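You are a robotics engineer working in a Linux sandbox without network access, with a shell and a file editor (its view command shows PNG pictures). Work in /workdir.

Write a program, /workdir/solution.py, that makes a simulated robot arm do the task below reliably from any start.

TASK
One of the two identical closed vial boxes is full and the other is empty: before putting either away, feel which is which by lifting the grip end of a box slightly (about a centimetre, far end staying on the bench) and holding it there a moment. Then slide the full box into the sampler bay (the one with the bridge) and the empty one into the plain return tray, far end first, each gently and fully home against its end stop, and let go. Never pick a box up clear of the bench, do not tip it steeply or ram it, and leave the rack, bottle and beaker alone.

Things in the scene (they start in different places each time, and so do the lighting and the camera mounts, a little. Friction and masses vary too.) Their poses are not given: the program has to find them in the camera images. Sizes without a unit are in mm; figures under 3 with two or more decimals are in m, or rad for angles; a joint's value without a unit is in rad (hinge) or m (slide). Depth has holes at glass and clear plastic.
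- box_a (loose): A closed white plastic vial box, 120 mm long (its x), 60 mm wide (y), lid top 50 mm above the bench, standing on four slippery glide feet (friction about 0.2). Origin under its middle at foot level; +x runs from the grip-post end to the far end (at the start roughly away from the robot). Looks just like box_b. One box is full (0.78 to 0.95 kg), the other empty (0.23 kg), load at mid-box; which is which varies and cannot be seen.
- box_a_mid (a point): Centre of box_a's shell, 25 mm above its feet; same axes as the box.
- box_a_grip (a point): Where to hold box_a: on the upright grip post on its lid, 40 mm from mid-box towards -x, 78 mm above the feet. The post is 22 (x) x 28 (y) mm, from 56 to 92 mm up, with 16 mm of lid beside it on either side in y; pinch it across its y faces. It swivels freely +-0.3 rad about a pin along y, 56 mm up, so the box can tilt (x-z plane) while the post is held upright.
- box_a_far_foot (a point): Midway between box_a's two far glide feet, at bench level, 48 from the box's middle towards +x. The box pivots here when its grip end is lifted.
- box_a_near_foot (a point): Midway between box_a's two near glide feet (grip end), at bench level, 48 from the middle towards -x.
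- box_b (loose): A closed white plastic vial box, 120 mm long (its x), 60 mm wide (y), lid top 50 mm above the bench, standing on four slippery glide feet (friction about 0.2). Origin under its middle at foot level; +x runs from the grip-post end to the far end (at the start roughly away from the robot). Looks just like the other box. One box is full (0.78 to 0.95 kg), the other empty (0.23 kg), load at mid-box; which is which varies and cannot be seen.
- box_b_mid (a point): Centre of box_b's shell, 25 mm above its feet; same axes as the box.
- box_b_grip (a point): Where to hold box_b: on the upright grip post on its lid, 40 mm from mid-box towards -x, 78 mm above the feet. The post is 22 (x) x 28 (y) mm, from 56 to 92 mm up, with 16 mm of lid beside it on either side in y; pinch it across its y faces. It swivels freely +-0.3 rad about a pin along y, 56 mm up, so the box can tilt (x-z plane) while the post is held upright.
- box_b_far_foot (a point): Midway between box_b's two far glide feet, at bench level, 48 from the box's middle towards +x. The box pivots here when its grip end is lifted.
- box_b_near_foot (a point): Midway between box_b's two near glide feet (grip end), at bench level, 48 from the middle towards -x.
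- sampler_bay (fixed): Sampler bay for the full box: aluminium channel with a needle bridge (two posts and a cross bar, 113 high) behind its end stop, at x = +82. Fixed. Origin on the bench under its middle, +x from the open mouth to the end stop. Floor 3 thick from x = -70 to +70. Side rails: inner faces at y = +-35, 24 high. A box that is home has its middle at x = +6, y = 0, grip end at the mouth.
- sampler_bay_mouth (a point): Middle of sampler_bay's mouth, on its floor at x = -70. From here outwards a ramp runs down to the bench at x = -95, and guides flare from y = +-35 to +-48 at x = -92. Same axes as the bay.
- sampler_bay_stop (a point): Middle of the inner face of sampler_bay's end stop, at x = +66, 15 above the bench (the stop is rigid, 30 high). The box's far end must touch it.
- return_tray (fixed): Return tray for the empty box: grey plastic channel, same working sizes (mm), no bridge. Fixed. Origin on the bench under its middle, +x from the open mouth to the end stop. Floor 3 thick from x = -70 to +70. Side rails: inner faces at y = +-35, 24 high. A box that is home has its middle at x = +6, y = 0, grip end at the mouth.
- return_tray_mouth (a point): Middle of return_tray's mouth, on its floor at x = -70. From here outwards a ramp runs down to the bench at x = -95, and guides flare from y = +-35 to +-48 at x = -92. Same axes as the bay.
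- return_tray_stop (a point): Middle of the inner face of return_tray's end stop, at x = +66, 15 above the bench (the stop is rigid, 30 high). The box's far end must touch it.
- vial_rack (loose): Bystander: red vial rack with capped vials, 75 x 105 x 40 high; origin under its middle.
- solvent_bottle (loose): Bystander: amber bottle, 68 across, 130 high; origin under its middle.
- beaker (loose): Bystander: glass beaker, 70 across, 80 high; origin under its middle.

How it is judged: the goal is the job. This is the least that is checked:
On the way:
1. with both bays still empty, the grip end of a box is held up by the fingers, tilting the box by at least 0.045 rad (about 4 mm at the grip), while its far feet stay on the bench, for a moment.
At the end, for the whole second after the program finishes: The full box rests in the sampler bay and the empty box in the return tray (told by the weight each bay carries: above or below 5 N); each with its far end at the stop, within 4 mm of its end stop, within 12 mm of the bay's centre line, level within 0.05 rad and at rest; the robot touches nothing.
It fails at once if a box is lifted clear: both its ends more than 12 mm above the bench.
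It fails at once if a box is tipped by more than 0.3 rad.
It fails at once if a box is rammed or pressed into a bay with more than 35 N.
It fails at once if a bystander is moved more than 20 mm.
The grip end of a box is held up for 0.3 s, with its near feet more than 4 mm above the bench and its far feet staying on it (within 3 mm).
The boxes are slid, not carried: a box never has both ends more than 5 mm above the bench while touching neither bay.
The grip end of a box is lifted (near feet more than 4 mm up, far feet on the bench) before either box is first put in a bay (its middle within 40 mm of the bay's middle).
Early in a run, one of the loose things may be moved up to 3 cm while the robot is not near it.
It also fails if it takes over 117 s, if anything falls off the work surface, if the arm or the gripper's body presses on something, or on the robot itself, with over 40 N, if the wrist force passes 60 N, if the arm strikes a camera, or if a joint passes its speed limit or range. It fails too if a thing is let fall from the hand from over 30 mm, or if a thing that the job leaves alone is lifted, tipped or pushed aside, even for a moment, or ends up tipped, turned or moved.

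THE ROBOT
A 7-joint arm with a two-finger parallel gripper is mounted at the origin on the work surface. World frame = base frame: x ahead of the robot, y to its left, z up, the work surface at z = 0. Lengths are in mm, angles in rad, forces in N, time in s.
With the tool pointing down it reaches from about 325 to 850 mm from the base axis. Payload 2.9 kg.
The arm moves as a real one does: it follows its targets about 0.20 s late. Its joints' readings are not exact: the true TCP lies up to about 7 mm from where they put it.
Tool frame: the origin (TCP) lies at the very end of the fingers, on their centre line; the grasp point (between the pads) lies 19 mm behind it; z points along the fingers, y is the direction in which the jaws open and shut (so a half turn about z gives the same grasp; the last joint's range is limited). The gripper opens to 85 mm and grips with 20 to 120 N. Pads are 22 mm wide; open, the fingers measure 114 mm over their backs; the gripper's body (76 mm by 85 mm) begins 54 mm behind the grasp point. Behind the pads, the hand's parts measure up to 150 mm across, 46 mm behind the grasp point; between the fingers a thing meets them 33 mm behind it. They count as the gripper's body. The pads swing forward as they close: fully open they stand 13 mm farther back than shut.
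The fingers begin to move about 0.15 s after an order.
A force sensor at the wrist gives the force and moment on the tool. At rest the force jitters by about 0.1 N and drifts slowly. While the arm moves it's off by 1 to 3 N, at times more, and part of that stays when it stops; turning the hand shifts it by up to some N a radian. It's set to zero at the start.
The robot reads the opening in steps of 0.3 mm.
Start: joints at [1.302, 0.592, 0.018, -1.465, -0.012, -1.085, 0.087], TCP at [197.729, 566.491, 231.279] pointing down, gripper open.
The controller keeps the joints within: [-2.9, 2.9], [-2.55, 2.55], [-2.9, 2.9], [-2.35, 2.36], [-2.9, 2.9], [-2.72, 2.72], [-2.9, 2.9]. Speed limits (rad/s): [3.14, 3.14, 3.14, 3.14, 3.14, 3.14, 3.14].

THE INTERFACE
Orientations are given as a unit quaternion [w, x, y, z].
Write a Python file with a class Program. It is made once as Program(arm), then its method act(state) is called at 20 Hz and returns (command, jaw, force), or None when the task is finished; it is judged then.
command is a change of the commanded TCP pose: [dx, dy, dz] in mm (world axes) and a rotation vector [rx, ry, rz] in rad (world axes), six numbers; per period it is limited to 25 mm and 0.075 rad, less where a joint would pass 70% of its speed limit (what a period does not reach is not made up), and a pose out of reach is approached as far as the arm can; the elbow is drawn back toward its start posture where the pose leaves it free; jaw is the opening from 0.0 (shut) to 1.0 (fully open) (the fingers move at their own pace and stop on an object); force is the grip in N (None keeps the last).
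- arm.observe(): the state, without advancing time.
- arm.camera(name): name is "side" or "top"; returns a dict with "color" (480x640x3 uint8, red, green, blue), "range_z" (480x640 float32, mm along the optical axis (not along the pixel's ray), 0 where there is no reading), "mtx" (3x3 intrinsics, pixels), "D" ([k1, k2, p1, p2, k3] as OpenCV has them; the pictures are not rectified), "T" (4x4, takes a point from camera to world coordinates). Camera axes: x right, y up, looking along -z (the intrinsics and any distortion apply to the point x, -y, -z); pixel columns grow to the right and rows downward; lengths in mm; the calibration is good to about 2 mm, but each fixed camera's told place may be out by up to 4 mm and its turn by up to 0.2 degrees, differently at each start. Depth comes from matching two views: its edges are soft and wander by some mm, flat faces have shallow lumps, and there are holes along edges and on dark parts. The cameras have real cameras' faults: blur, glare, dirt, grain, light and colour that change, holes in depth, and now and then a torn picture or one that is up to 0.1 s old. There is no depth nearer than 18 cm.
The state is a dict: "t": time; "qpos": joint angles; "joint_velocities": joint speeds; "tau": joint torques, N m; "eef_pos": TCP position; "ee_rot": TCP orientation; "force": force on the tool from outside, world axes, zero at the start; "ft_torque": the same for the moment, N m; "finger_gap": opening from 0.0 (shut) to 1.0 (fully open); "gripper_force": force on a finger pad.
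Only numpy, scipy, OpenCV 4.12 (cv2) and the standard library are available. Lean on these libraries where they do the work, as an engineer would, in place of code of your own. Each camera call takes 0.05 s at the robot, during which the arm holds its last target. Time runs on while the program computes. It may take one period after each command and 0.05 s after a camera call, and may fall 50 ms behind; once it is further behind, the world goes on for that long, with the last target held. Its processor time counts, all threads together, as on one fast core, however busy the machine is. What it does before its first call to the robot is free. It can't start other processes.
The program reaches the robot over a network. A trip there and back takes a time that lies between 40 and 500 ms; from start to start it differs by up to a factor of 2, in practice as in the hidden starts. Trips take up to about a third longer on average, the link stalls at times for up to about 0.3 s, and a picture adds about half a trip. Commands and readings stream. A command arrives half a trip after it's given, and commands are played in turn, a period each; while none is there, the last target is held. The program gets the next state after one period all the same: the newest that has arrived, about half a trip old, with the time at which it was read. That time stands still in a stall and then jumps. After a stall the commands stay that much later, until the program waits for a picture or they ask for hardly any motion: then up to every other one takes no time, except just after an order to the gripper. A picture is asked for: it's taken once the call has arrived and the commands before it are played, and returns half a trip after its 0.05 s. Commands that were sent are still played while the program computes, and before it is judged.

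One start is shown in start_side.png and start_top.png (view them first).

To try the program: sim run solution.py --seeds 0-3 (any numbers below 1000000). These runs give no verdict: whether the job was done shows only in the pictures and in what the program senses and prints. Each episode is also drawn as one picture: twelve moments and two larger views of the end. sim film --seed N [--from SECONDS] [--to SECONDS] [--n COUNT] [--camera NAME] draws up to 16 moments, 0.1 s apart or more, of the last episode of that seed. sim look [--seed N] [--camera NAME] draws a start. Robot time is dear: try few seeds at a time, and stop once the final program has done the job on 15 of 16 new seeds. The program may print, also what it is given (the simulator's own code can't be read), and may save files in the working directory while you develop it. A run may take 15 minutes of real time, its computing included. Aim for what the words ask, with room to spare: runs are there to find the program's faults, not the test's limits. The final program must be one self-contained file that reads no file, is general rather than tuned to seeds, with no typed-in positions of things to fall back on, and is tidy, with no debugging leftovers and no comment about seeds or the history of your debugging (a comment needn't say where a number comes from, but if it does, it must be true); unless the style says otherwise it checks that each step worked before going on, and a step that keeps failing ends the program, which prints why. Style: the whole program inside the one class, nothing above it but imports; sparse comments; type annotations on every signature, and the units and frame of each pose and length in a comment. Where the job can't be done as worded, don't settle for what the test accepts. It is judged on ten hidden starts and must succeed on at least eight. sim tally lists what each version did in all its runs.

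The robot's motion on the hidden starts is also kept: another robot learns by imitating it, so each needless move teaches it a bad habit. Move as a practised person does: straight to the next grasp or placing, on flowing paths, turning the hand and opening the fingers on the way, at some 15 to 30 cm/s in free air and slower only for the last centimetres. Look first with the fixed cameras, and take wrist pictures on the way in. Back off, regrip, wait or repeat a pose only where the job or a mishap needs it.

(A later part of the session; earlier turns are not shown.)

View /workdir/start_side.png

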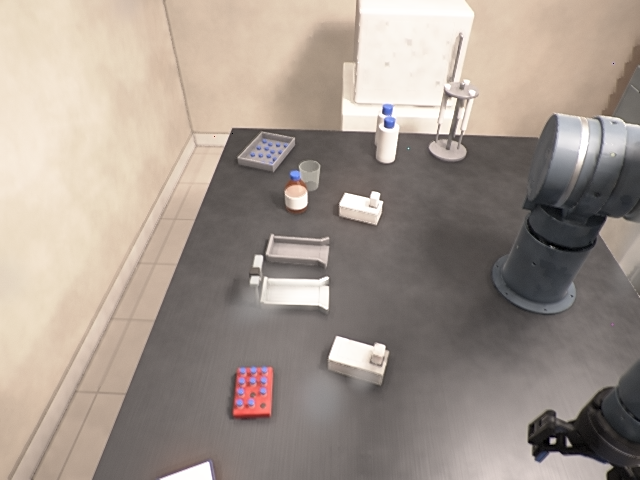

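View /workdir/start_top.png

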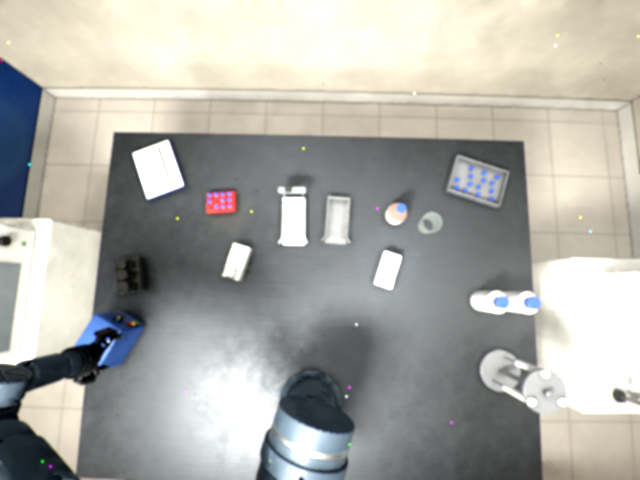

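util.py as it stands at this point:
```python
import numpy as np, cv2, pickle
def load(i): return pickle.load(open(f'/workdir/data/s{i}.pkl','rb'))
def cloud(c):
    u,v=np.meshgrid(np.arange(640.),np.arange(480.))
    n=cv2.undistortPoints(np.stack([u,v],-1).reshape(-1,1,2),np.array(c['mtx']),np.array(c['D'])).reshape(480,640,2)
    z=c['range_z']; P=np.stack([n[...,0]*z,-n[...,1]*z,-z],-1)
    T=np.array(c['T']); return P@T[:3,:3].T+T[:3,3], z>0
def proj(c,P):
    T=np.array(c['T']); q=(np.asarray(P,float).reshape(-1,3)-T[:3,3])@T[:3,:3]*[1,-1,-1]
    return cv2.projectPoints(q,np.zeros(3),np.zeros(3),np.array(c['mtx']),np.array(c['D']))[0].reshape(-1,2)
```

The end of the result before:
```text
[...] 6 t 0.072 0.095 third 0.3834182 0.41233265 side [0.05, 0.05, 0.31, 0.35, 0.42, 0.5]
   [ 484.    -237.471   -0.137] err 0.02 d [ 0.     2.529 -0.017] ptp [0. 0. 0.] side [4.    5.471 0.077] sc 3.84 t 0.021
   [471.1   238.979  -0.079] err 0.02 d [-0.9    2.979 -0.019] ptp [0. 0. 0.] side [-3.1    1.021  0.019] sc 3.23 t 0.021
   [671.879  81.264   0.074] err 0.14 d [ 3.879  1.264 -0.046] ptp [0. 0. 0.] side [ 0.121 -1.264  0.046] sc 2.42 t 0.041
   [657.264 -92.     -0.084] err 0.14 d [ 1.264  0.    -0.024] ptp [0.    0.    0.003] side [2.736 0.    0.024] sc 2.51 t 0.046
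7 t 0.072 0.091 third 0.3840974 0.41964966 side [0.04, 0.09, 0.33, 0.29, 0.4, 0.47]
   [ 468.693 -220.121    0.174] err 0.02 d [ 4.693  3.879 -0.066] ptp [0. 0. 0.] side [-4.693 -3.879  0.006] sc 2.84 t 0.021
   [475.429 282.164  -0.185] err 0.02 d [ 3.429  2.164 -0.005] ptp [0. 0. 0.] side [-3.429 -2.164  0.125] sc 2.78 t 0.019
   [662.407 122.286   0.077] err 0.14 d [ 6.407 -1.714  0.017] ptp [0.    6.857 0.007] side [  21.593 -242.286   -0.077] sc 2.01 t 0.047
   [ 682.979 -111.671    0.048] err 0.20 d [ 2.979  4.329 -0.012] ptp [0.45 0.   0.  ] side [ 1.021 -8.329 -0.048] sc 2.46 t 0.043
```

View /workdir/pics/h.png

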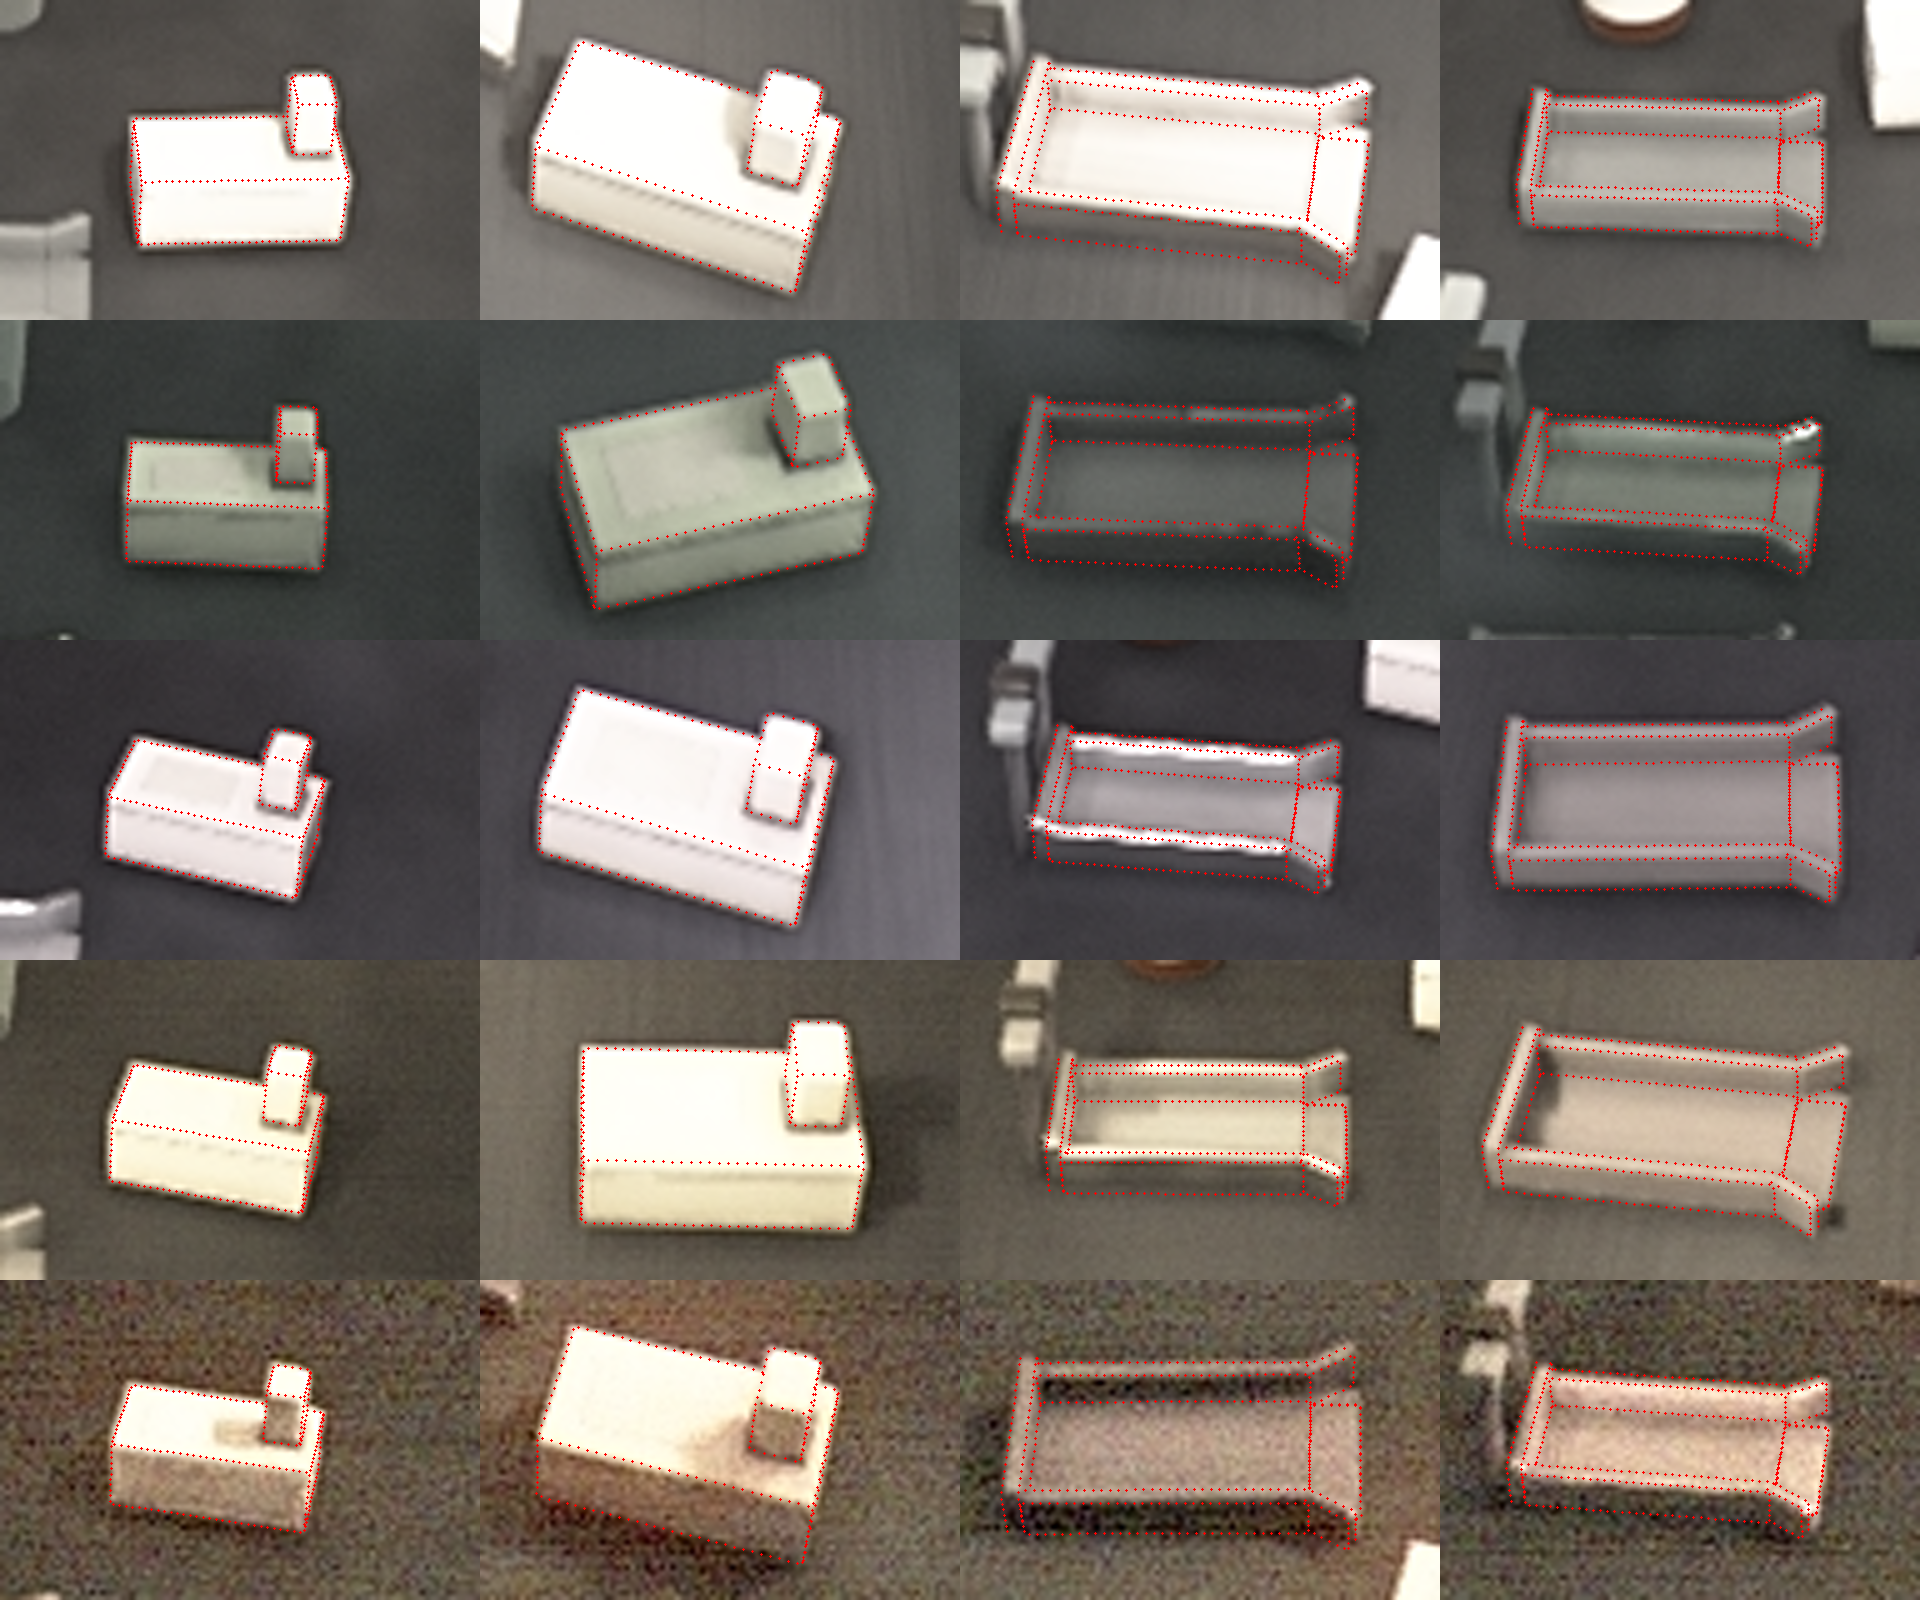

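```bash
cd /workdir; cat > solution.py <<'E'
from collections.abc import Callable, Generator
from itertools import product

import cv2
import numpy as np
from scipy.interpolate import BPoly
from scipy.spatial.transform import Rotation


class Program:
    """Weighs one vial box by its grip end, then slides each box home in its bay.

    Units are mm, rad, N and s throughout. A "pose" is a part's (x, y, yaw) on the bench and a
    "hand" is the downward TCP's (x, y, z, yaw), both in the world frame; a "path" is rows of hands.
    """

    # Solids are upright blocks (x0, y0, x1, y1 of the centre line, width, z0, z1): mm, part frame.
    SHELL = ((-60, 0, 60, 0, 60, 3, 50),)
    BOX = SHELL + ((-51, 0, -29, 0, 28, 56, 92),)
    BAY = ((-95, 0, -70, 0, 70, 0, 0.5), (-70, 0, 66, 0, 70, 0, 3), (70, -43, 70, 43, 8, 0, 30),
           (-70, 39, 66, 39, 8, 0, 24), (-70, -39, 66, -39, 8, 0, 24),
           (-90.5, 50.5, -68.5, 37.5, 6, 0, 24), (-90.5, -50.5, -68.5, -37.5, 6, 0, 24))

    # Height map: cell size and corner (mm, world), and cells along x and y.
    CELL = 4
    MAP_CORNER = np.array([240.0, -520.0])
    MAP_SHAPE = (160, 260)
    TEMPLATE_HALF = 30  # cells
    YAWS = np.linspace(-0.9, 0.9, 31)  # headings searched: rad, world

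    POST_X, POST_WIDTH = -40.0, 28.0  # mm, box frame
    ENTRY_X, HOME_X = -152.0, 6.0  # the box's middle: mm, bay frame
    BRIDGE_X, FLOOR_Z = 82.0, 3.0  # mm, bay frame
    GRIP_Z, HOVER_Z = 61.0, 112.0  # TCP height: mm, world
    WEIGH_LIFT, SLIDE_LIFT = 10.0, 1.0  # mm above the height at which the post was gripped
    STROKE, JAW_OPEN = 85.0, 62.0  # mm between the pads
    GRIP_FORCE = 30.0
    EMPTY_LOAD, FULL_LOAD = 1.2, 4.2  # N at the grip: the empty box, the lightest full one
    SEAT_FORCE, BUMP_FORCE = 4.0, 14.0
    AIR_SPEED, SLIDE_SPEED, BAY_SPEED, SEAT_SPEED = 280.0, 170.0, 85.0, 9.0  # mm/s
    ACCEL = 600.0  # mm/s^2
    PERIOD = 0.05
    TRIES = 3

    def __init__(self, arm: object) -> None:
        self.templates = {solid: [self.template(solid, yaw) for yaw in self.YAWS]
                          for solid in (self.BOX, self.BAY)}
        self.rays: dict[str, np.ndarray] = {}
        self.boxes: list[np.ndarray] = []  # poses as the side camera sees them
        self.sampler = self.tray = np.zeros(3)  # likewise
        self.fixtures = np.zeros((0, 2))  # points a sliding box must miss: mm, world
        self.arm = arm
        self.state = arm.observe()
        self.hand = self.measured()  # as commanded
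        self.jaw = self.STROKE
        self.tare = np.zeros(3)
        self.script = self.job()

    def act(self, state: dict) -> tuple[np.ndarray, float, float] | None:
        self.state = state
        try:
            target = next(self.script)
        except StopIteration:
            return None
        except RuntimeError as reason:
            print(f"Stopped: {reason}")
            return None
        step, self.hand = target - self.hand, target
        return np.r_[step[:3], 0.0, 0.0, step[3]], self.jaw / self.STROKE, self.GRIP_FORCE

    # ---- The job: each step yields one hand per period ----

    def job(self) -> Generator[np.ndarray, None, None]:
        self.survey()
        yield from self.grasp(0)
        full = yield from self.weigh()
        bays = [self.sampler, self.tray] if full else [self.tray, self.sampler]
        first, second = 0, 1
        if self.route(first, bays[first]) is None:
            first, second = second, first
            yield from self.release()
            yield from self.grasp(first)
        yield from self.put_away(first, bays[first])
        yield from self.grasp(second)
        yield from self.put_away(second, bays[second])
        yield from self.follow(self.curve(self.hand, self.at_height(self.hand, self.HOVER_Z + 15)),
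                               self.AIR_SPEED)
        print("Both boxes are home.")

    def grasp(self, index: int) -> Generator[np.ndarray, None, None]:
        for _ in range(self.TRIES):
            self.jaw = self.JAW_OPEN
            yield from self.fly(self.at_height(self.hand_on(self.boxes[index]), self.HOVER_Z))
            self.find_boxes_again()
            goal = self.hand_on(self.boxes[index])
            above = self.at_height(goal, self.HOVER_Z)
            self.tare = self.state["force"]
            if (yield from self.follow(self.curve(self.hand, above, above, above, goal), 110.0,
                                       self.bumped)):
                if (yield from self.pinch()):
                    self.sight_held(index)
                    return
            yield from self.release()
        raise RuntimeError("could not get hold of a grip post")

    def pinch(self) -> Generator[np.ndarray, None, bool]:
        """Shuts the jaws, zeroing the force on the last readings before they touch."""
        yield from self.wait(0.1)
        self.jaw = 0.0
        free, held = [self.state["force"]], 0
        for _ in range(60):
            yield self.hand
            if self.gap() > self.JAW_OPEN - 10:
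                free.append(self.state["force"])
            held = held + 1 if self.holding() else 0
            if held == 2 or self.gap() < self.POST_WIDTH / 2:
                break
        self.tare = np.mean(free[-3:], axis=0)
        return self.holding()

    def release(self) -> Generator[np.ndarray, None, None]:
        self.jaw = self.JAW_OPEN
        for _ in range(60):
            yield self.hand
            if self.gap() > self.POST_WIDTH + 4:
                return
        raise RuntimeError("the gripper did not open")

    def weigh(self) -> Generator[np.ndarray, None, bool]:
        """Tilts the held box about its far feet, sets it down and tells whether it is full."""
        rest = self.hand
        raised = rest + self.WEIGH_LIFT * (0.7 * self.ahead(rest[3]) + [0, 0, 1, 0])
        middle = (self.EMPTY_LOAD + self.FULL_LOAD) / 2
        yield from self.follow(self.curve(rest, raised), 25.0)
        yield from self.wait(0.5)
        loads = []
        for _ in range(8):
            yield self.hand
            loads.append(-self.force()[2])
        load = float(np.median(loads))
        print(f"Load at the grip: {load:.2f} N")
        yield from self.follow(self.curve(raised, rest + [0, 0, self.SLIDE_LIFT, 0]), 30.0)
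        return load > middle

    def put_away(self, index: int, bay: np.ndarray) -> Generator[np.ndarray, None, None]:
        for _ in range(self.TRIES):
            if (yield from self.slide_in(index, bay)):
                yield from self.release()
                return
        raise RuntimeError("a box would not go home")

    def slide_in(self, index: int, bay: np.ndarray) -> Generator[np.ndarray, None, bool]:
        route = self.route(index, bay)
        if route is None:
            raise RuntimeError("no clear way to slide a box to its bay")
        poses = np.vstack([route, self.curve(route[-1], self.on_axis(bay, self.HOME_X - 6))[1:]])
        depth = self.local(bay, poses[:, :2])[:, 0]
        depth[:len(route)] = self.ENTRY_X
        path = np.array([self.hand_on(pose) for pose in poses])
        path += self.hand - path[0]
        path[:, 2] = self.GRIP_Z + self.SLIDE_LIFT + np.interp(depth, [-140, -50], [0, self.FLOOR_Z])
        speed = np.interp(depth, [self.ENTRY_X, self.ENTRY_X + 1, -20, self.HOME_X - 6],
                          [self.SLIDE_SPEED, self.BAY_SPEED, self.BAY_SPEED, 2 * self.SEAT_SPEED])
        if not (yield from self.follow(path, speed, self.bumped)):
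            raise RuntimeError("bump")
        forward = self.ahead(bay[2])
        drag = -self.force() @ forward[:3]
        for _ in range(60):
            yield self.hand + forward * self.SEAT_SPEED * self.PERIOD
            if -self.force() @ forward[:3] > drag + self.SEAT_FORCE:
                break
        self.boxes[index] = self.on_axis(bay, self.HOME_X)
        self.sight_held(index)
        print(self.local(bay, self.boxes[index][:2]), self.boxes[index][2] - bay[2])
        return True

    # ---- Senses ----

    def measured(self) -> np.ndarray:
        x_axis = Rotation.from_quat(np.roll(self.state["ee_rot"], -1)).apply([1, 0, 0])
        return np.r_[self.state["eef_pos"], np.arctan2(x_axis[1], x_axis[0])]

    def force(self) -> np.ndarray:
        return self.state["force"] - self.tare

    def gap(self) -> float:
        return self.state["finger_gap"] * self.STROKE

    def holding(self) -> bool:
        return abs(self.gap() - self.POST_WIDTH) < 3 and self.state["gripper_force"] > 8

    def bumped(self) -> bool:
        return np.linalg.norm(self.force()) > self.BUMP_FORCE

    # ---- Motion ----

    def wait(self, seconds: float) -> Generator[np.ndarray, None, None]:
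        for _ in range(round(seconds / self.PERIOD)):
            yield self.hand

    def fly(self, goal: np.ndarray) -> Generator[np.ndarray, None, None]:
        """Arcs over the posts to a hand above one of them."""
        rise = [self.at_height(self.hand, self.HOVER_Z + 35)] * 3 * int(self.hand[2] < self.HOVER_Z)
        yield from self.follow(self.curve(self.hand, *rise, goal + [0, 0, 35, 0], goal), self.AIR_SPEED)

    def follow(self, path: np.ndarray, speed: float | np.ndarray,
               abort: Callable[[], bool] | None = None) -> Generator[np.ndarray, None, bool]:
        """Runs a path from rest to rest within speed (mm/s) and ACCEL; False if aborted."""
        steps = np.diff(path, axis=0) * [1, 1, 1, 150]  # a radian of yaw counts as 150 mm
        lengths = np.linalg.norm(steps, axis=1) + 1e-9
        along = np.r_[0, lengths.cumsum()]
        bend = np.linalg.norm(np.diff(steps / lengths[:, None], axis=0), axis=1) / lengths[1:]
        limit = np.minimum(np.square(speed), np.r_[0, self.ACCEL / (bend + 1e-9), 0])
        pace = np.sqrt((limit + 2 * self.ACCEL * abs(along[:, None] - along)).min(axis=1))
        times = np.r_[0, (2 * lengths / (pace[1:] + pace[:-1])).cumsum()]
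        for t in np.linspace(0, times[-1], int(times[-1] / self.PERIOD) + 2)[1:]:
            if abort and abort():
                return False
            yield np.array([np.interp(t, times, column) for column in path.T])
        return True

    def route(self, index: int, bay: np.ndarray) -> np.ndarray | None:
        """Poses of the tightest clear sweep that brings a box square to a bay's mouth."""
        start, entry = self.boxes[index], self.on_axis(bay, self.ENTRY_X)
        obstacles = np.vstack([self.fixtures, self.footprint(self.boxes[1 - index], self.SHELL)])
        room = self.clearance(start[None], obstacles)
        # Margin to keep, pull-back at the start and run-up at the end: mm.
        sweeps = sorted(product((0, 25, 50, 90, 140), (25, 50, 80, 120)), key=sum)
        for margin, (back, run_up) in product((13, 6), sweeps):
            poses = self.curve(start, start - back * self.ahead(bay[2])[:3],
                               self.on_axis(bay, self.ENTRY_X - run_up), entry)
            if self.clearance(poses[::3], obstacles) >= min(margin, room - 1):
                return poses
        return None

    # ---- Vision ----

    def survey(self) -> None:
        """Finds the parts in the top camera's depth and refines them in the side camera's picture."""
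        for _ in range(self.TRIES):
            heights = self.height_map("top", self.arm.camera("top"))
            boxes, bays = self.detect(heights, self.BOX, 0.2), self.detect(heights, self.BAY, 0.33)
            bays.sort(key=lambda bay: self.has_bridge(heights, bay))
            if len(boxes) == 2 and [self.has_bridge(heights, bay) for bay in bays] == [False, True]:
                break
        else:
            raise RuntimeError("could not find two boxes, the sampler bay and the return tray")
        shot = self.arm.camera("side")
        self.tray, self.sampler = (self.refine(shot, self.BAY, bay) for bay in bays)
        self.boxes = sorted(boxes, key=lambda box: np.linalg.norm(box[:2] - self.hand[:2]))
        tall = self.MAP_CORNER + self.CELL * 2 * np.argwhere(heights[::2, ::2] > 30)
        for box in boxes:
            tall = tall[(abs(self.local(box, tall)) > [80, 50]).any(axis=1)]
        self.fixtures = np.vstack([tall, self.footprint(self.tray, self.BAY),
                                   self.footprint(self.sampler, self.BAY)])

    def find_boxes_again(self) -> None:
        """Updates the boxes' poses, as either may have been nudged."""
        shot = self.arm.camera("side")
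        for pose in self.detect(self.height_map("side", shot), self.BOX, 0.25):
            for index, box in enumerate(self.boxes):
                if np.linalg.norm(pose[:2] - box[:2]) < 55:
                    self.boxes[index] = self.refine(shot, self.BOX, pose)

    def sight_held(self, index: int) -> None:
        """Measures where the jaws have put the box, which takes out the arm's and camera's offsets."""
        self.boxes[index] = self.refine(self.arm.camera("side"), self.SHELL, self.boxes[index])

    def height_map(self, name: str, shot: dict) -> np.ndarray:
        """Height above the bench per cell (mm, NaN where unseen), leaving out the arm overhead."""
        depth, to_world = shot["range_z"], np.float32(shot["T"])
        if name not in self.rays:
            x, y = cv2.initInverseRectificationMap(shot["mtx"], np.float64(shot["D"]), None, np.eye(3),
                                                   depth.shape[::-1], cv2.CV_32FC1)
            self.rays[name] = to_world[:3, :3] @ np.stack([x, -y, -np.ones_like(x)]).reshape(3, -1)
        x, y, z = self.rays[name] * depth.ravel() + to_world[:3, 3:]
        i, j = (np.rint((v - corner) / self.CELL).astype(int) for v, corner in zip((x, y), self.MAP_CORNER))
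        keep = (i >= 0) & (i < self.MAP_SHAPE[0]) & (j >= 0) & (j < self.MAP_SHAPE[1]) & (z < 140)
        heights = np.full(self.MAP_SHAPE, np.nan, np.float32)
        np.fmax.at(heights, (i[keep], j[keep]), z[keep] - np.median(z[keep & (abs(z) < 20)]))
        return heights

    def template(self, solid: tuple, yaw: float) -> tuple[np.ndarray, np.ndarray]:
        """A solid's height map at a heading, and the cells over which it is compared."""
        cells = 2 * self.TEMPLATE_HALF + 1
        fine = np.zeros((self.CELL * cells,) * 2, np.float32)
        for block in solid:
            corners = self.world(np.array([0, 0, yaw]), self.outline(block))[:, ::-1]
            cv2.fillConvexPoly(fine, np.int32(np.rint(corners + (len(fine) - 1) / 2)), block[6])
        model = cv2.resize(fine, (cells, cells), interpolation=cv2.INTER_AREA)
        hull = cv2.fillConvexPoly(np.zeros_like(model), cv2.convexHull(cv2.findNonZero(model)), 1)
        mask = cv2.dilate(hull, np.ones((5, 5)))
        return cv2.GaussianBlur(model, (0, 0), 1.3) * mask, mask

    def detect(self, heights: np.ndarray, solid: tuple, tolerance: float) -> list[np.ndarray]:
        """Up to two poses where the solid's relative squared height error is within tolerance."""
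        known = np.float32(heights < max(block[6] for block in solid) + 12)
        image = cv2.GaussianBlur(np.nan_to_num(heights).clip(-5) * known, (0, 0), 1.3)
        image /= np.maximum(cv2.GaussianBlur(known, (0, 0), 1.3), 0.6)
        image = np.pad(image, self.TEMPLATE_HALF)
        errors = np.array([1 + (cv2.matchTemplate(image ** 2, mask, cv2.TM_CCORR)
                                - 2 * cv2.matchTemplate(image, model, cv2.TM_CCORR)) / (model ** 2).sum()
                           for model, mask in self.templates[solid]])
        poses = []
        while len(poses) < 2 and errors.min() < tolerance:
            k, i, j = np.unravel_index(errors.argmin(), errors.shape)
            poses.append(np.r_[self.MAP_CORNER + self.CELL * np.array([i, j]), self.YAWS[k]])
            errors[:, max(i - 20, 0):i + 21, max(j - 14, 0):j + 15] = np.inf
        return poses

    def has_bridge(self, heights: np.ndarray, bay: np.ndarray) -> bool:
        tall = self.local(bay, self.MAP_CORNER + self.CELL * np.argwhere(heights > 80))
        return (abs(tall - [self.BRIDGE_X, 0]) < [20, 45]).all(axis=1).sum() > 15

    def refine(self, shot: dict, solid: tuple, pose: np.ndarray) -> np.ndarray:
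        """The nearby pose that best lays the solid's edges on those of the colour picture."""
        grey = np.sqrt(np.float32(cv2.cvtColor(shot["color"], cv2.COLOR_RGB2GRAY)))
        grey = cv2.GaussianBlur(grey, (0, 0), 0.6)
        gradient = np.dstack([cv2.Sobel(grey, -1, 1, 0), cv2.Sobel(grey, -1, 0, 1)])
        points, tangents, labels, on_top = self.visible_edges(solid, self.local(pose, shot["T"][:3, 3]))
        _, firsts, sizes = np.unique(labels, return_index=True, return_counts=True)
        for reach, count in (((13, 13, 0.14), 15), ((2, 2, 0.02), 9)):  # search range: mm, mm, rad
            pixels = self.project(shot, pose, points)
            along = self.project(shot, pose, points + tangents) - pixels
            inward = along[:, ::-1] * [1, -1] / np.linalg.norm(along, axis=1, keepdims=True)
            jacobian = np.array([self.project(shot, pose + d, points) - pixels for d in np.eye(3) / 1e3]) * 1e3
            shifts = (np.indices((count,) * 3).reshape(3, -1).T / (count // 2) - 1) * reach
            found = cv2.remap(gradient, np.float32(pixels + np.tensordot(shifts, jacobian, 1)), None,
                              cv2.INTER_LINEAR)
            contrast = np.add.reduceat(found[..., 0] * inward[:, 0] + found[..., 1] * inward[:, 1], firsts, 1)
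            # Top faces are brighter than what borders them; other edges may go either way.
            contrast = np.where(on_top[firsts], contrast.clip(0), abs(contrast))
            pose = pose + shifts[np.sqrt(contrast * sizes).sum(axis=1).argmax()]
        return pose

    def visible_edges(self, solid: tuple, eye: np.ndarray) -> list[np.ndarray]:
        """The samples of edges() that can be seen from eye (mm, part frame)."""
        samples = self.edges(solid)
        points = samples[0]
        rays = (eye - points) / np.linalg.norm(eye - points, axis=1, keepdims=True)
        probes = points[:, None] + rays[:, None] * np.arange(2, 70, 3)[:, None]
        hidden = np.zeros(len(points), bool)
        for block in solid:
            ring = self.outline(block)
            u, v = ((probes[..., :2] - ring[0]) @ np.linalg.inv(ring[[1, 3]] - ring[0])).T
            z = probes[..., 2].T
            hidden |= ((u > 0) & (u < 1) & (v > 0) & (v < 1) & (z > block[5]) & (z < block[6])).any(axis=0)
        return [column[~hidden] for column in samples]

    def project(self, shot: dict, pose: np.ndarray, points: np.ndarray) -> np.ndarray:
        """Pixels of points (mm, part frame) of a part at pose."""
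        seen = (self.world(pose, points) - shot["T"][:3, 3]) @ shot["T"][:3, :3] * [1, -1, -1]
        return cv2.projectPoints(seen, np.zeros(3), np.zeros(3), shot["mtx"], np.float64(shot["D"]))[0][:, 0]

    # ---- Geometry ----

    def edges(self, solid: tuple) -> list[np.ndarray]:
        """Samples along a solid's edges: points (mm, part frame), tangents, edge labels, on-top flags."""
        rows = []
        for block in solid:
            low, high = (np.c_[self.outline(block), [z] * 4] for z in block[5:])
            for a, b in (*zip(low, np.roll(low, -1, 0)), *zip(high, np.roll(high, -1, 0)), *zip(low, high)):
                length = np.linalg.norm(b - a)
                count = int(length / 4)
                if count > 3:
                    rows.append((a + np.outer((np.arange(count) + 0.5) / count, b - a),
                                 [(b - a) / length] * count, [len(rows)] * count, [a[2] == block[6]] * count))
        return [np.concatenate(column) for column in zip(*rows)]

    def footprint(self, pose: np.ndarray, solid: tuple) -> np.ndarray:
        """Points (mm, world) around the plan of a solid at pose."""
        points, _, _, on_top = self.edges(solid)
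        return self.world(pose, np.vstack([points[on_top][::3, :2], *map(self.outline, solid)]))

    def clearance(self, poses: np.ndarray, obstacles: np.ndarray) -> float:
        """Least distance (mm) from a box at any of the poses to the obstacle points (mm, world)."""
        beyond = np.array([abs(self.local(pose, obstacles)) for pose in poses]) - [60, 30]
        return float(np.where(beyond.max(axis=2) > 0, np.hypot(*beyond.clip(0).T).T, beyond.max(axis=2)).min())

    def hand_on(self, box: np.ndarray) -> np.ndarray:
        x, y, yaw = self.on_axis(box, self.POST_X)
        return np.array([x, y, self.GRIP_Z, yaw])

    def on_axis(self, pose: np.ndarray, x: float) -> np.ndarray:
        """The pose x mm further along its own heading."""
        return pose + x * self.ahead(pose[2])[:3]

    @staticmethod
    def ahead(yaw: float) -> np.ndarray:
        return np.array([np.cos(yaw), np.sin(yaw), 0.0, 0.0])

    @staticmethod
    def at_height(hand: np.ndarray, z: float) -> np.ndarray:
        return np.array([hand[0], hand[1], z, hand[3]])

    @staticmethod
    def curve(*controls: np.ndarray) -> np.ndarray:
        """Samples of the Bezier curve with these control hands or poses."""
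        return BPoly(np.array(controls)[:, None], [0, 1])(np.linspace(0, 1, 121))

    @staticmethod
    def outline(block: tuple) -> np.ndarray:
        """A block's four corners in plan, anticlockwise: mm, part frame."""
        a, b = np.array(block[:2], float), np.array(block[2:4], float)
        side = np.array([a[1] - b[1], b[0] - a[0]]) * block[4] / 2 / np.linalg.norm(b - a)
        return np.array([a - side, b - side, b + side, a + side])

    @staticmethod
    def world(pose: np.ndarray, points: np.ndarray) -> np.ndarray:
        """Takes 2D or 3D points (mm) from the frame of pose to the world."""
        c, s = np.cos(pose[2]), np.sin(pose[2])
        return np.concatenate([points[..., :2] @ [[c, s], [-s, c]] + pose[:2], points[..., 2:]], axis=-1)

    @staticmethod
    def local(pose: np.ndarray, points: np.ndarray) -> np.ndarray:
        """Takes 2D or 3D points (mm) from the world to the frame of pose."""
        c, s = np.cos(pose[2]), np.sin(pose[2])
        return np.concatenate([(points[..., :2] - pose[:2]) @ [[c, -s], [s, c]], points[..., 2:]], axis=-1)
E
cat > tail.txt <<'E'

import pickle, time
np.set_printoptions(precision=3, suppress=True, linewidth=200)
Base = Program
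class Spy:
    def __init__(s, arm): s.arm = arm; s.shots = []
    def observe(s): return s.arm.observe()
    def camera(s, n):
        c = s.arm.camera(n); s.shots.append((n, s.arm.observe()['t'], c)); return c
class Program(Base):
    def __init__(s, arm):
        s.log = []; s.fits = []
        super().__init__(Spy(arm))
    def refine(s, shot, solid, pose):
        r = super().refine(shot, solid, pose); s.fits.append((len(s.arm.shots) - 1, solid, pose, r)); return r
    def act(s, st):
        t = time.process_time(); r = super().act(st); t = time.process_time() - t
        g, names = s.script, []
        while g is not None and hasattr(g, 'gi_code'): names.append(g.gi_code.co_name); g = g.gi_yieldfrom
        s.log.append(dict(st, hand=s.hand, meas=s.measured(), jaw=s.jaw, tare=s.tare, ph='/'.join(names[1:]), cpu=t))
        if r is None:
            n = '%.2f' % s.arm.shots[0][2]['T'][0][3]; print('log', n)
            pickle.dump((s.log, s.arm.shots, s.fits), open('/workdir/data/r%s.pkl' % n, 'wb'))
        return r
E
cat > t4.py <<'E'
from util import *; from solution import Program; import time
cv2.setNumThreads(1)
np.set_printoptions(precision=3,suppress=True,linewidth=200)
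class A:
    def __init__(s,d,k): s.d=d; s.k=k
    def observe(s): return s.d['s']
    def camera(s,n): return s.d[n][s.k]
if __name__=='__main__':
  for i in range(8):
    R=[]
    for k in range(3):
        p=Program(A(load(i),k)); t=time.process_time(); p.survey(); t1=time.process_time(); p.find_boxes_again(); t2=time.process_time(); R.append(np.r_[p.tray,p.sampler])
    r=[p.route(a,b) is not None for a in (0,1) for b in (p.tray,p.sampler)]
    print(i,R[0],np.ptp(R,axis=0),r,np.array([t1-t,t2-t1,(time.process_time()-t2)/4]),len(p.fixtures))
E
OPENBLAS_NUM_THREADS=1 python3 t4.py
```

```text
0 [ 653.857 -118.429    0.03   644.571  122.857   -0.04 ] [0.    0.    0.    0.286 0.    0.005] [False, False, False, False] [0.23  0.143 0.074] 355
1 [657.357  82.929  -0.02  648.    -80.     -0.04 ] [0.214 0.    0.    0.5   0.    0.   ] [False, False, False, False] [0.199 0.121 0.074] 361
2 [671.    129.571   0.1   653.    -98.714  -0.025] [0.5   0.286 0.    0.    0.    0.   ] [False, False, False, False] [0.219 0.125 0.075] 352
3 [ 679.143   88.5     -0.045  652.214 -125.286    0.05 ] [0.    0.071 0.    0.214 0.    0.005] [False, False, False, False] [0.21  0.121 0.074] 360
4 [654.143 126.357   0.045 663.714 -80.857  -0.055] [0.286 1.571 0.005 0.    0.5   0.015] [False, False, False, False] [0.213 0.126 0.078] 370
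5 [643.214 -94.429   0.085 673.357  96.5     0.045] [1.571 0.214 0.01  0.    0.5   0.01 ] [False, False, False, False] [0.198 0.123 0.071] 347
6 [656.    -92.5    -0.07  671.214  79.      0.085] [0.    0.286 0.    0.    0.214 0.005] [False, False, False, False] [0.195 0.122 0.073] 353
7 [ 682.357 -113.643    0.035  662.929  127.214    0.045] [0. 0. 0. 0. 0. 0.] [False, False, False, False] [0.189 0.118 0.074] 370
```

```bash
cd /workdir; cat > t5.py <<'E'
from t4 import *
def dfit(p,shot,pose):
    P,ok=cloud(shot); h=P[...,2]; h=np.float32(np.where(ok,h,10).clip(-10,32))
    g=np.array([(x,y,0.) for x in range(-104,58,6) for y in range(-84,66,3)])
    eye=p.local(pose,shot['T'][:3,3]); ray=(eye-g)/eye[2]
    pr=g[:,None]+ray[:,None]*np.arange(.5,31,1.)[:,None]; ins=np.zeros(pr.shape[:2],bool)
    for b in p.BAY:
        ring=p.outline(b); uv=(pr[...,:2]-ring[0])@np.linalg.inv(ring[[1,3]]-ring[0]); ins|=((uv>0)&(uv<1)).all(-1)&(pr[...,2]<b[6])
    z=(ins*pr[...,2]).max(1); z-=z.mean()
    px=p.project(shot,pose,g); J=np.array([p.project(shot,pose+d,g)-px for d in np.eye(3)/1e3])*1e3
    sh=np.array([(0,y,a) for y in np.arange(-13,13.1,.5) for a in np.arange(-.1,.101,.01)])
    f=cv2.remap(h,np.float32(px+np.tensordot(sh,J,1)),None,1)
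    return pose+sh[(f@z).argmax()]
class U(Program):
    def visible_edges(s,*a):
        r=super().visible_edges(*a); r[3]=r[3]&False; return r
for i in range(8):
    d=load(i); p=Program(A(d,0)); u=U(A(d,0)); h=p.height_map('top',d['top'][0])
    for b in p.detect(h,p.BAY,.33):
        D=np.array([dfit(p,c,b) for c in d['side']]); S=np.array([p.refine(c,p.BAY,b) for c in d['side']]); Uu=np.array([u.refine(c,p.BAY,b) for c in d['side']])
        print(i,int(p.has_bridge(h,b)),'depth',D[:,1],'sgn',S[:,1].round(1),'uns',Uu[:,1].round(1),D[:,2],S[:,2],Uu[:,2])
E
python3 t5.py
```

```text
0 1 depth [119.5 120.5 120.5] sgn [122.9 122.9 122.9] uns [123.7 123.7 123.7] [-0.06 -0.02 -0.06] [-0.04 -0.04 -0.04] [-0.035 -0.035 -0.035]
0 0 depth [-118.5 -119.5 -119.5] sgn [-118.4 -118.4 -118.4] uns [-120.8 -121.3 -121.3] [0.03 0.07 0.04] [0.03 0.03 0.03] [0.05 0.05 0.05]
1 0 depth [83.  83.  83.5] sgn [82.9 82.9 82.9] uns [83.3 83.4 85.1] [0.03 0.03 0.01] [-0.02 -0.02 -0.02] [-0.025 -0.02  -0.015]
1 1 depth [-86.5 -85.  -84. ] sgn [-80. -80. -80.] uns [-88.3 -88.8 -88.8] [-0.1  -0.09 -0.09] [-0.04 -0.04 -0.04] [-0.055 -0.06  -0.06 ]
2 1 depth [ -99.5 -100.  -101. ] sgn [-98.7 -98.7 -98.7] uns [-102.4 -102.4 -102.4] [ 0.02 -0.02 -0.03] [-0.025 -0.025 -0.025] [-0.02 -0.02 -0.02]
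2 0 depth [129. 129. 128.] sgn [129.6 129.6 129.6] uns [130.1 130.1 130.1] [0.08 0.09 0.1 ] [0.1 0.1 0.1] [0.105 0.105 0.105]
3 1 depth [-128.5 -128.5 -128.5] sgn [-125.3 -125.3 -125.3] uns [-122.4 -123.4 -122.4] [0.07 0.02 0.04] [0.05 0.05 0.05] [0.075 0.075 0.075]
3 0 depth [89.  88.5 89. ] sgn [88.5 88.5 88.5] uns [88.5 88.5 88.5] [-0.03 -0.03 -0.05] [-0.045 -0.045 -0.045] [-0.045 -0.045 -0.045]
4 0 depth [126.5 125.5 127.5] sgn [126.4 127.7 127.4] uns [127.7 128.2 128.2] [0.05 0.04 0.04] [0.045 0.05  0.05 ] [0.025 0.035 0.03 ]
4 1 depth [-85.  -85.5 -86. ] sgn [-80.9 -80.4 -80.9] uns [-87.8 -87.8 -86.4] [-0.1 -0.1 -0.1] [-0.055 -0.055 -0.07 ] [-0.075 -0.08  -0.11 ]
5 1 depth [94. 95. 94.] sgn [96.5 96.  96.5] uns [93.6 93.3 93.1] [0.03 0.05 0.01] [0.045 0.045 0.035] [0.065 0.065 0.07 ]
5 0 depth [-94.5 -96.  -93.5] sgn [-94.4 -94.4 -94.4] uns [-97.6 -97.6 -97.6] [0.14 0.11 0.16] [0.085 0.085 0.09 ] [0.1   0.1   0.095]
6 1 depth [79.  77.  78.5] sgn [79. 79. 79.] uns [81.4 81.4 81.4] [0.08 0.08 0.09] [0.085 0.085 0.085] [0.075 0.075 0.075]
6 0 depth [-92.  -93.  -91.5] sgn [-92.5 -92.5 -92.5] uns [-92. -92. -92.] [-0.1  -0.07 -0.06] [-0.07 -0.07 -0.07] [-0.085 -0.085 -0.085]
7 1 depth [125.  124.5 125. ] sgn [127.2 127.2 127.2] uns [122.6 129.6 122.6] [0.05 0.03 0.03] [0.045 0.045 0.045] [0.075 0.075 0.075]
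7 0 depth [-111.5 -113.5 -110.5] sgn [-113.6 -113.6 -113.6] uns [-111.8 -111.8 -111.8] [0.03 0.02 0.06] [0.035 0.035 0.035] [0.045 0.05  0.045]
```

```bash
cd /workdir; python3 - <<'E'
s=open('solution.py').read()
a=s.index('    BAY = ('); b=s.index('\n    # Height map')
s=s[:a]+'''    WALLS = ((70, -43, 70, 43, 8, 0, 30), (-70, 39, 66, 39, 8, 0, 24), (-70, -39, 66, -39, 8, 0, 24),
             (-90.5, 50.5, -68.5, 37.5, 6, 0, 24), (-90.5, -50.5, -68.5, -37.5, 6, 0, 24))
    BAY = ((-95, 0, -70, 0, 70, 0, 0.5), (-70, 0, 66, 0, 70, 0, 3)) + WALLS
'''+s[b:]
s=s.replace("(self.refine(shot, self.BAY, bay) for bay in bays)","(self.centre_on_rails(shot, self.refine(shot, self.BAY, bay))\n                                   for bay in bays)")
s=s.replace("self.footprint(self.tray, self.BAY)","self.footprint(self.tray, self.WALLS)").replace("self.footprint(self.sampler, self.BAY)","self.footprint(self.sampler, self.WALLS)")
a=s.index('    def height_map'); b=s.index('        i, j = (np.rint')
s=s[:a]+'''    def cloud(self, name: str, shot: dict) -> np.ndarray:
        """Images of x, y and z (mm, world); holes come out at the camera's own place."""
        depth, to_world = shot["range_z"], np.float32(shot["T"])
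        if name not in self.rays:
            x, y = cv2.initInverseRectificationMap(shot["mtx"], np.float64(shot["D"]), None, np.eye(3),
                                                   depth.shape[::-1], cv2.CV_32FC1)
            self.rays[name] = np.tensordot(to_world[:3, :3], [x, -y, -np.ones_like(x)], 1)
        return self.rays[name] * depth + to_world[:3, 3, None, None]

    def height_map(self, name: str, shot: dict) -> np.ndarray:
        """Height above the bench per cell (mm, NaN where unseen), leaving out the arm overhead."""
        x, y, z = self.cloud(name, shot)
'''+s[b:]
a=s.index('        points, tangents, labels, on_top = self.visible_edges'); b=s.index('    def project')
s=s[:a]+'''        edges = self.edges(solid)
        visible = self.cover(shot, solid, pose, edges[0]) == 0
        points, tangents, labels, on_top = (column[visible] for column in edges)
        _, firsts, sizes = np.unique(labels, return_index=True, return_counts=True)
        for reach, count in (((13, 13, 0.14), 15), ((2, 2, 0.02), 9)):  # search range: mm, mm, rad
            along = self.project(shot, pose, points + tangents) - self.project(shot, pose, points)
            along /= np.linalg.norm(along, axis=1, keepdims=True)
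            shifts = (np.indices((count,) * 3).reshape(3, -1).T / (count // 2) - 1) * reach
            found = self.sample(gradient, shot, pose, points, shifts)
            inward = np.add.reduceat(found[..., 0] * along[:, 1] - found[..., 1] * along[:, 0], firsts, 1)
            # Top faces are brighter than what borders them; other edges may go either way.
            contrast = np.where(on_top[firsts], inward.clip(0), abs(inward))
            pose = pose + shifts[np.sqrt(contrast * sizes).sum(axis=1).argmax()]
        return pose

    def centre_on_rails(self, shot: dict, bay: np.ndarray) -> np.ndarray:
        """Brings a bay's centre line to within 1 mm of where depth has it, as glints mislead refine()."""
        z = self.cloud("side", shot)[2]
        z = np.where(shot["range_z"] > 0, z.clip(-10, 32), np.float32(10))
        bench = np.mgrid[-104:58:6, -84:66:3, 0:1].reshape(3, -1).T  # mm, bay frame
        expected = self.cover(shot, self.BAY, bay, bench)
        offsets, left = np.linspace(-10, 10, 41), self.ahead(bay[2] + np.pi / 2)[:3]
        match = self.sample(z, shot, bay, bench, np.outer(offsets, left)) @ (expected - expected.mean())
        offset = offsets[match.argmax()]
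        return bay + (offset - offset.clip(-1, 1)) * left

    def cover(self, shot: dict, solid: tuple, pose: np.ndarray, points: np.ndarray) -> np.ndarray:
        """Height (mm) at which the solid hides each point (mm, part frame) from the camera, or 0."""
        rays = self.local(pose, shot["T"][:3, 3]) - points
        rays /= np.linalg.norm(rays, axis=1, keepdims=True)
        probes = points + rays * np.arange(2, 64, 2)[:, None, None]
        z, inside = probes[..., 2], False
        for block in solid:
            ring = self.outline(block)
            spans = abs((probes[..., :2] - ring[0]) @ np.linalg.inv(ring[[1, 3]] - ring[0]) - 0.5) < 0.5
            inside = inside | spans[..., 0] & spans[..., 1] & (z > block[5]) & (z < block[6])
        return (z * inside).max(axis=0)

    def sample(self, image: np.ndarray, shot: dict, pose: np.ndarray, points: np.ndarray,
               shifts: np.ndarray) -> np.ndarray:
        """The image at a part's points (mm, part frame), one row per small shift of its pose."""
        pixels = self.project(shot, pose, points)
        jacobian = [(self.project(shot, pose + step, points) - pixels) * 1e3 for step in np.eye(3) / 1e3]
        return cv2.remap(image, np.float32(pixels + np.tensordot(shifts, jacobian, 1)), None, cv2.INTER_LINEAR)

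'''+s[b:]
open('solution.py','w').write(s)
E
OPENBLAS_NUM_THREADS=1 python3 t4.py && cat solution.py tail.txt > dev.py && sim run dev.py --seeds 0-1; ls pics
```

```text
0 [ 653.857 -118.429    0.03   644.511  121.358   -0.04 ] [0.045 1.499 0.    0.286 0.    0.005] [True, True, True, True] [0.283 0.083 0.003] 241
1 [657.357  82.929  -0.02  648.32  -84.496  -0.04 ] [0.214 0.    0.    0.1   2.498 0.   ] [True, True, True, True] [0.291 0.08  0.004] 247
2 [671.    129.571   0.1   652.988 -99.214  -0.025] [0.7   1.704 0.    0.012 0.5   0.   ] [True, True, True, True] [0.277 0.075 0.003] 238
3 [ 679.143   88.5     -0.045  652.314 -127.283    0.05 ] [0.    0.071 0.    0.269 0.999 0.005] [True, True, True, True] [0.295 0.078 0.003] 246
4 [654.143 126.357   0.045 663.494 -84.851  -0.055] [0.353 1.071 0.005 0.095 0.496 0.015] [True, True, True, True] [0.262 0.072 0.004] 256
5 [643.214 -94.429   0.085 673.425  95.002   0.045] [1.571 0.214 0.01  0.047 0.999 0.01 ] [True, True, True, True] [0.279 0.079 0.004] 233
6 [656.    -92.5    -0.07  671.214  79.      0.085] [0.035 0.499 0.    0.08  0.997 0.005] [True, True, True, True] [0.266 0.074 0.003] 239
7 [ 682.305 -112.144    0.035  663.019  125.216    0.045] [0.07  1.999 0.    0.022 0.499 0.   ] [True, True, True, True] [0.269 0.08  0.003] 256
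seed 0: ran (9.87 s, 0.41 s of it while the program computed)
  peaks (forces smoothed over 0.04 s; joint_speed as a share of its limit): {'wrist_N': 23.69, 'joint_speed': 0.18}
  printed:
    Load at the grip: 4.62 N
    Stopped: bump
    log 376.57
seed 1: ran (9.79 s, 0.36 s of it while the program computed)
  peaks (forces smoothed over 0.04 s; joint_speed as a share of its limit): {'wrist_N': 38.31, 'joint_speed': 0.13}
  printed:
    Load at the grip: 5.30 N
    Stopped: bump
    log 361.54
seed 0 drawn, picture: /workdir/pics/film_10_0.png
seed 1 drawn, picture: /workdir/pics/film_10_1.png
2 run
all_side.png
all_top.png
film_10_0.png
film_10_1.png
h.png
```

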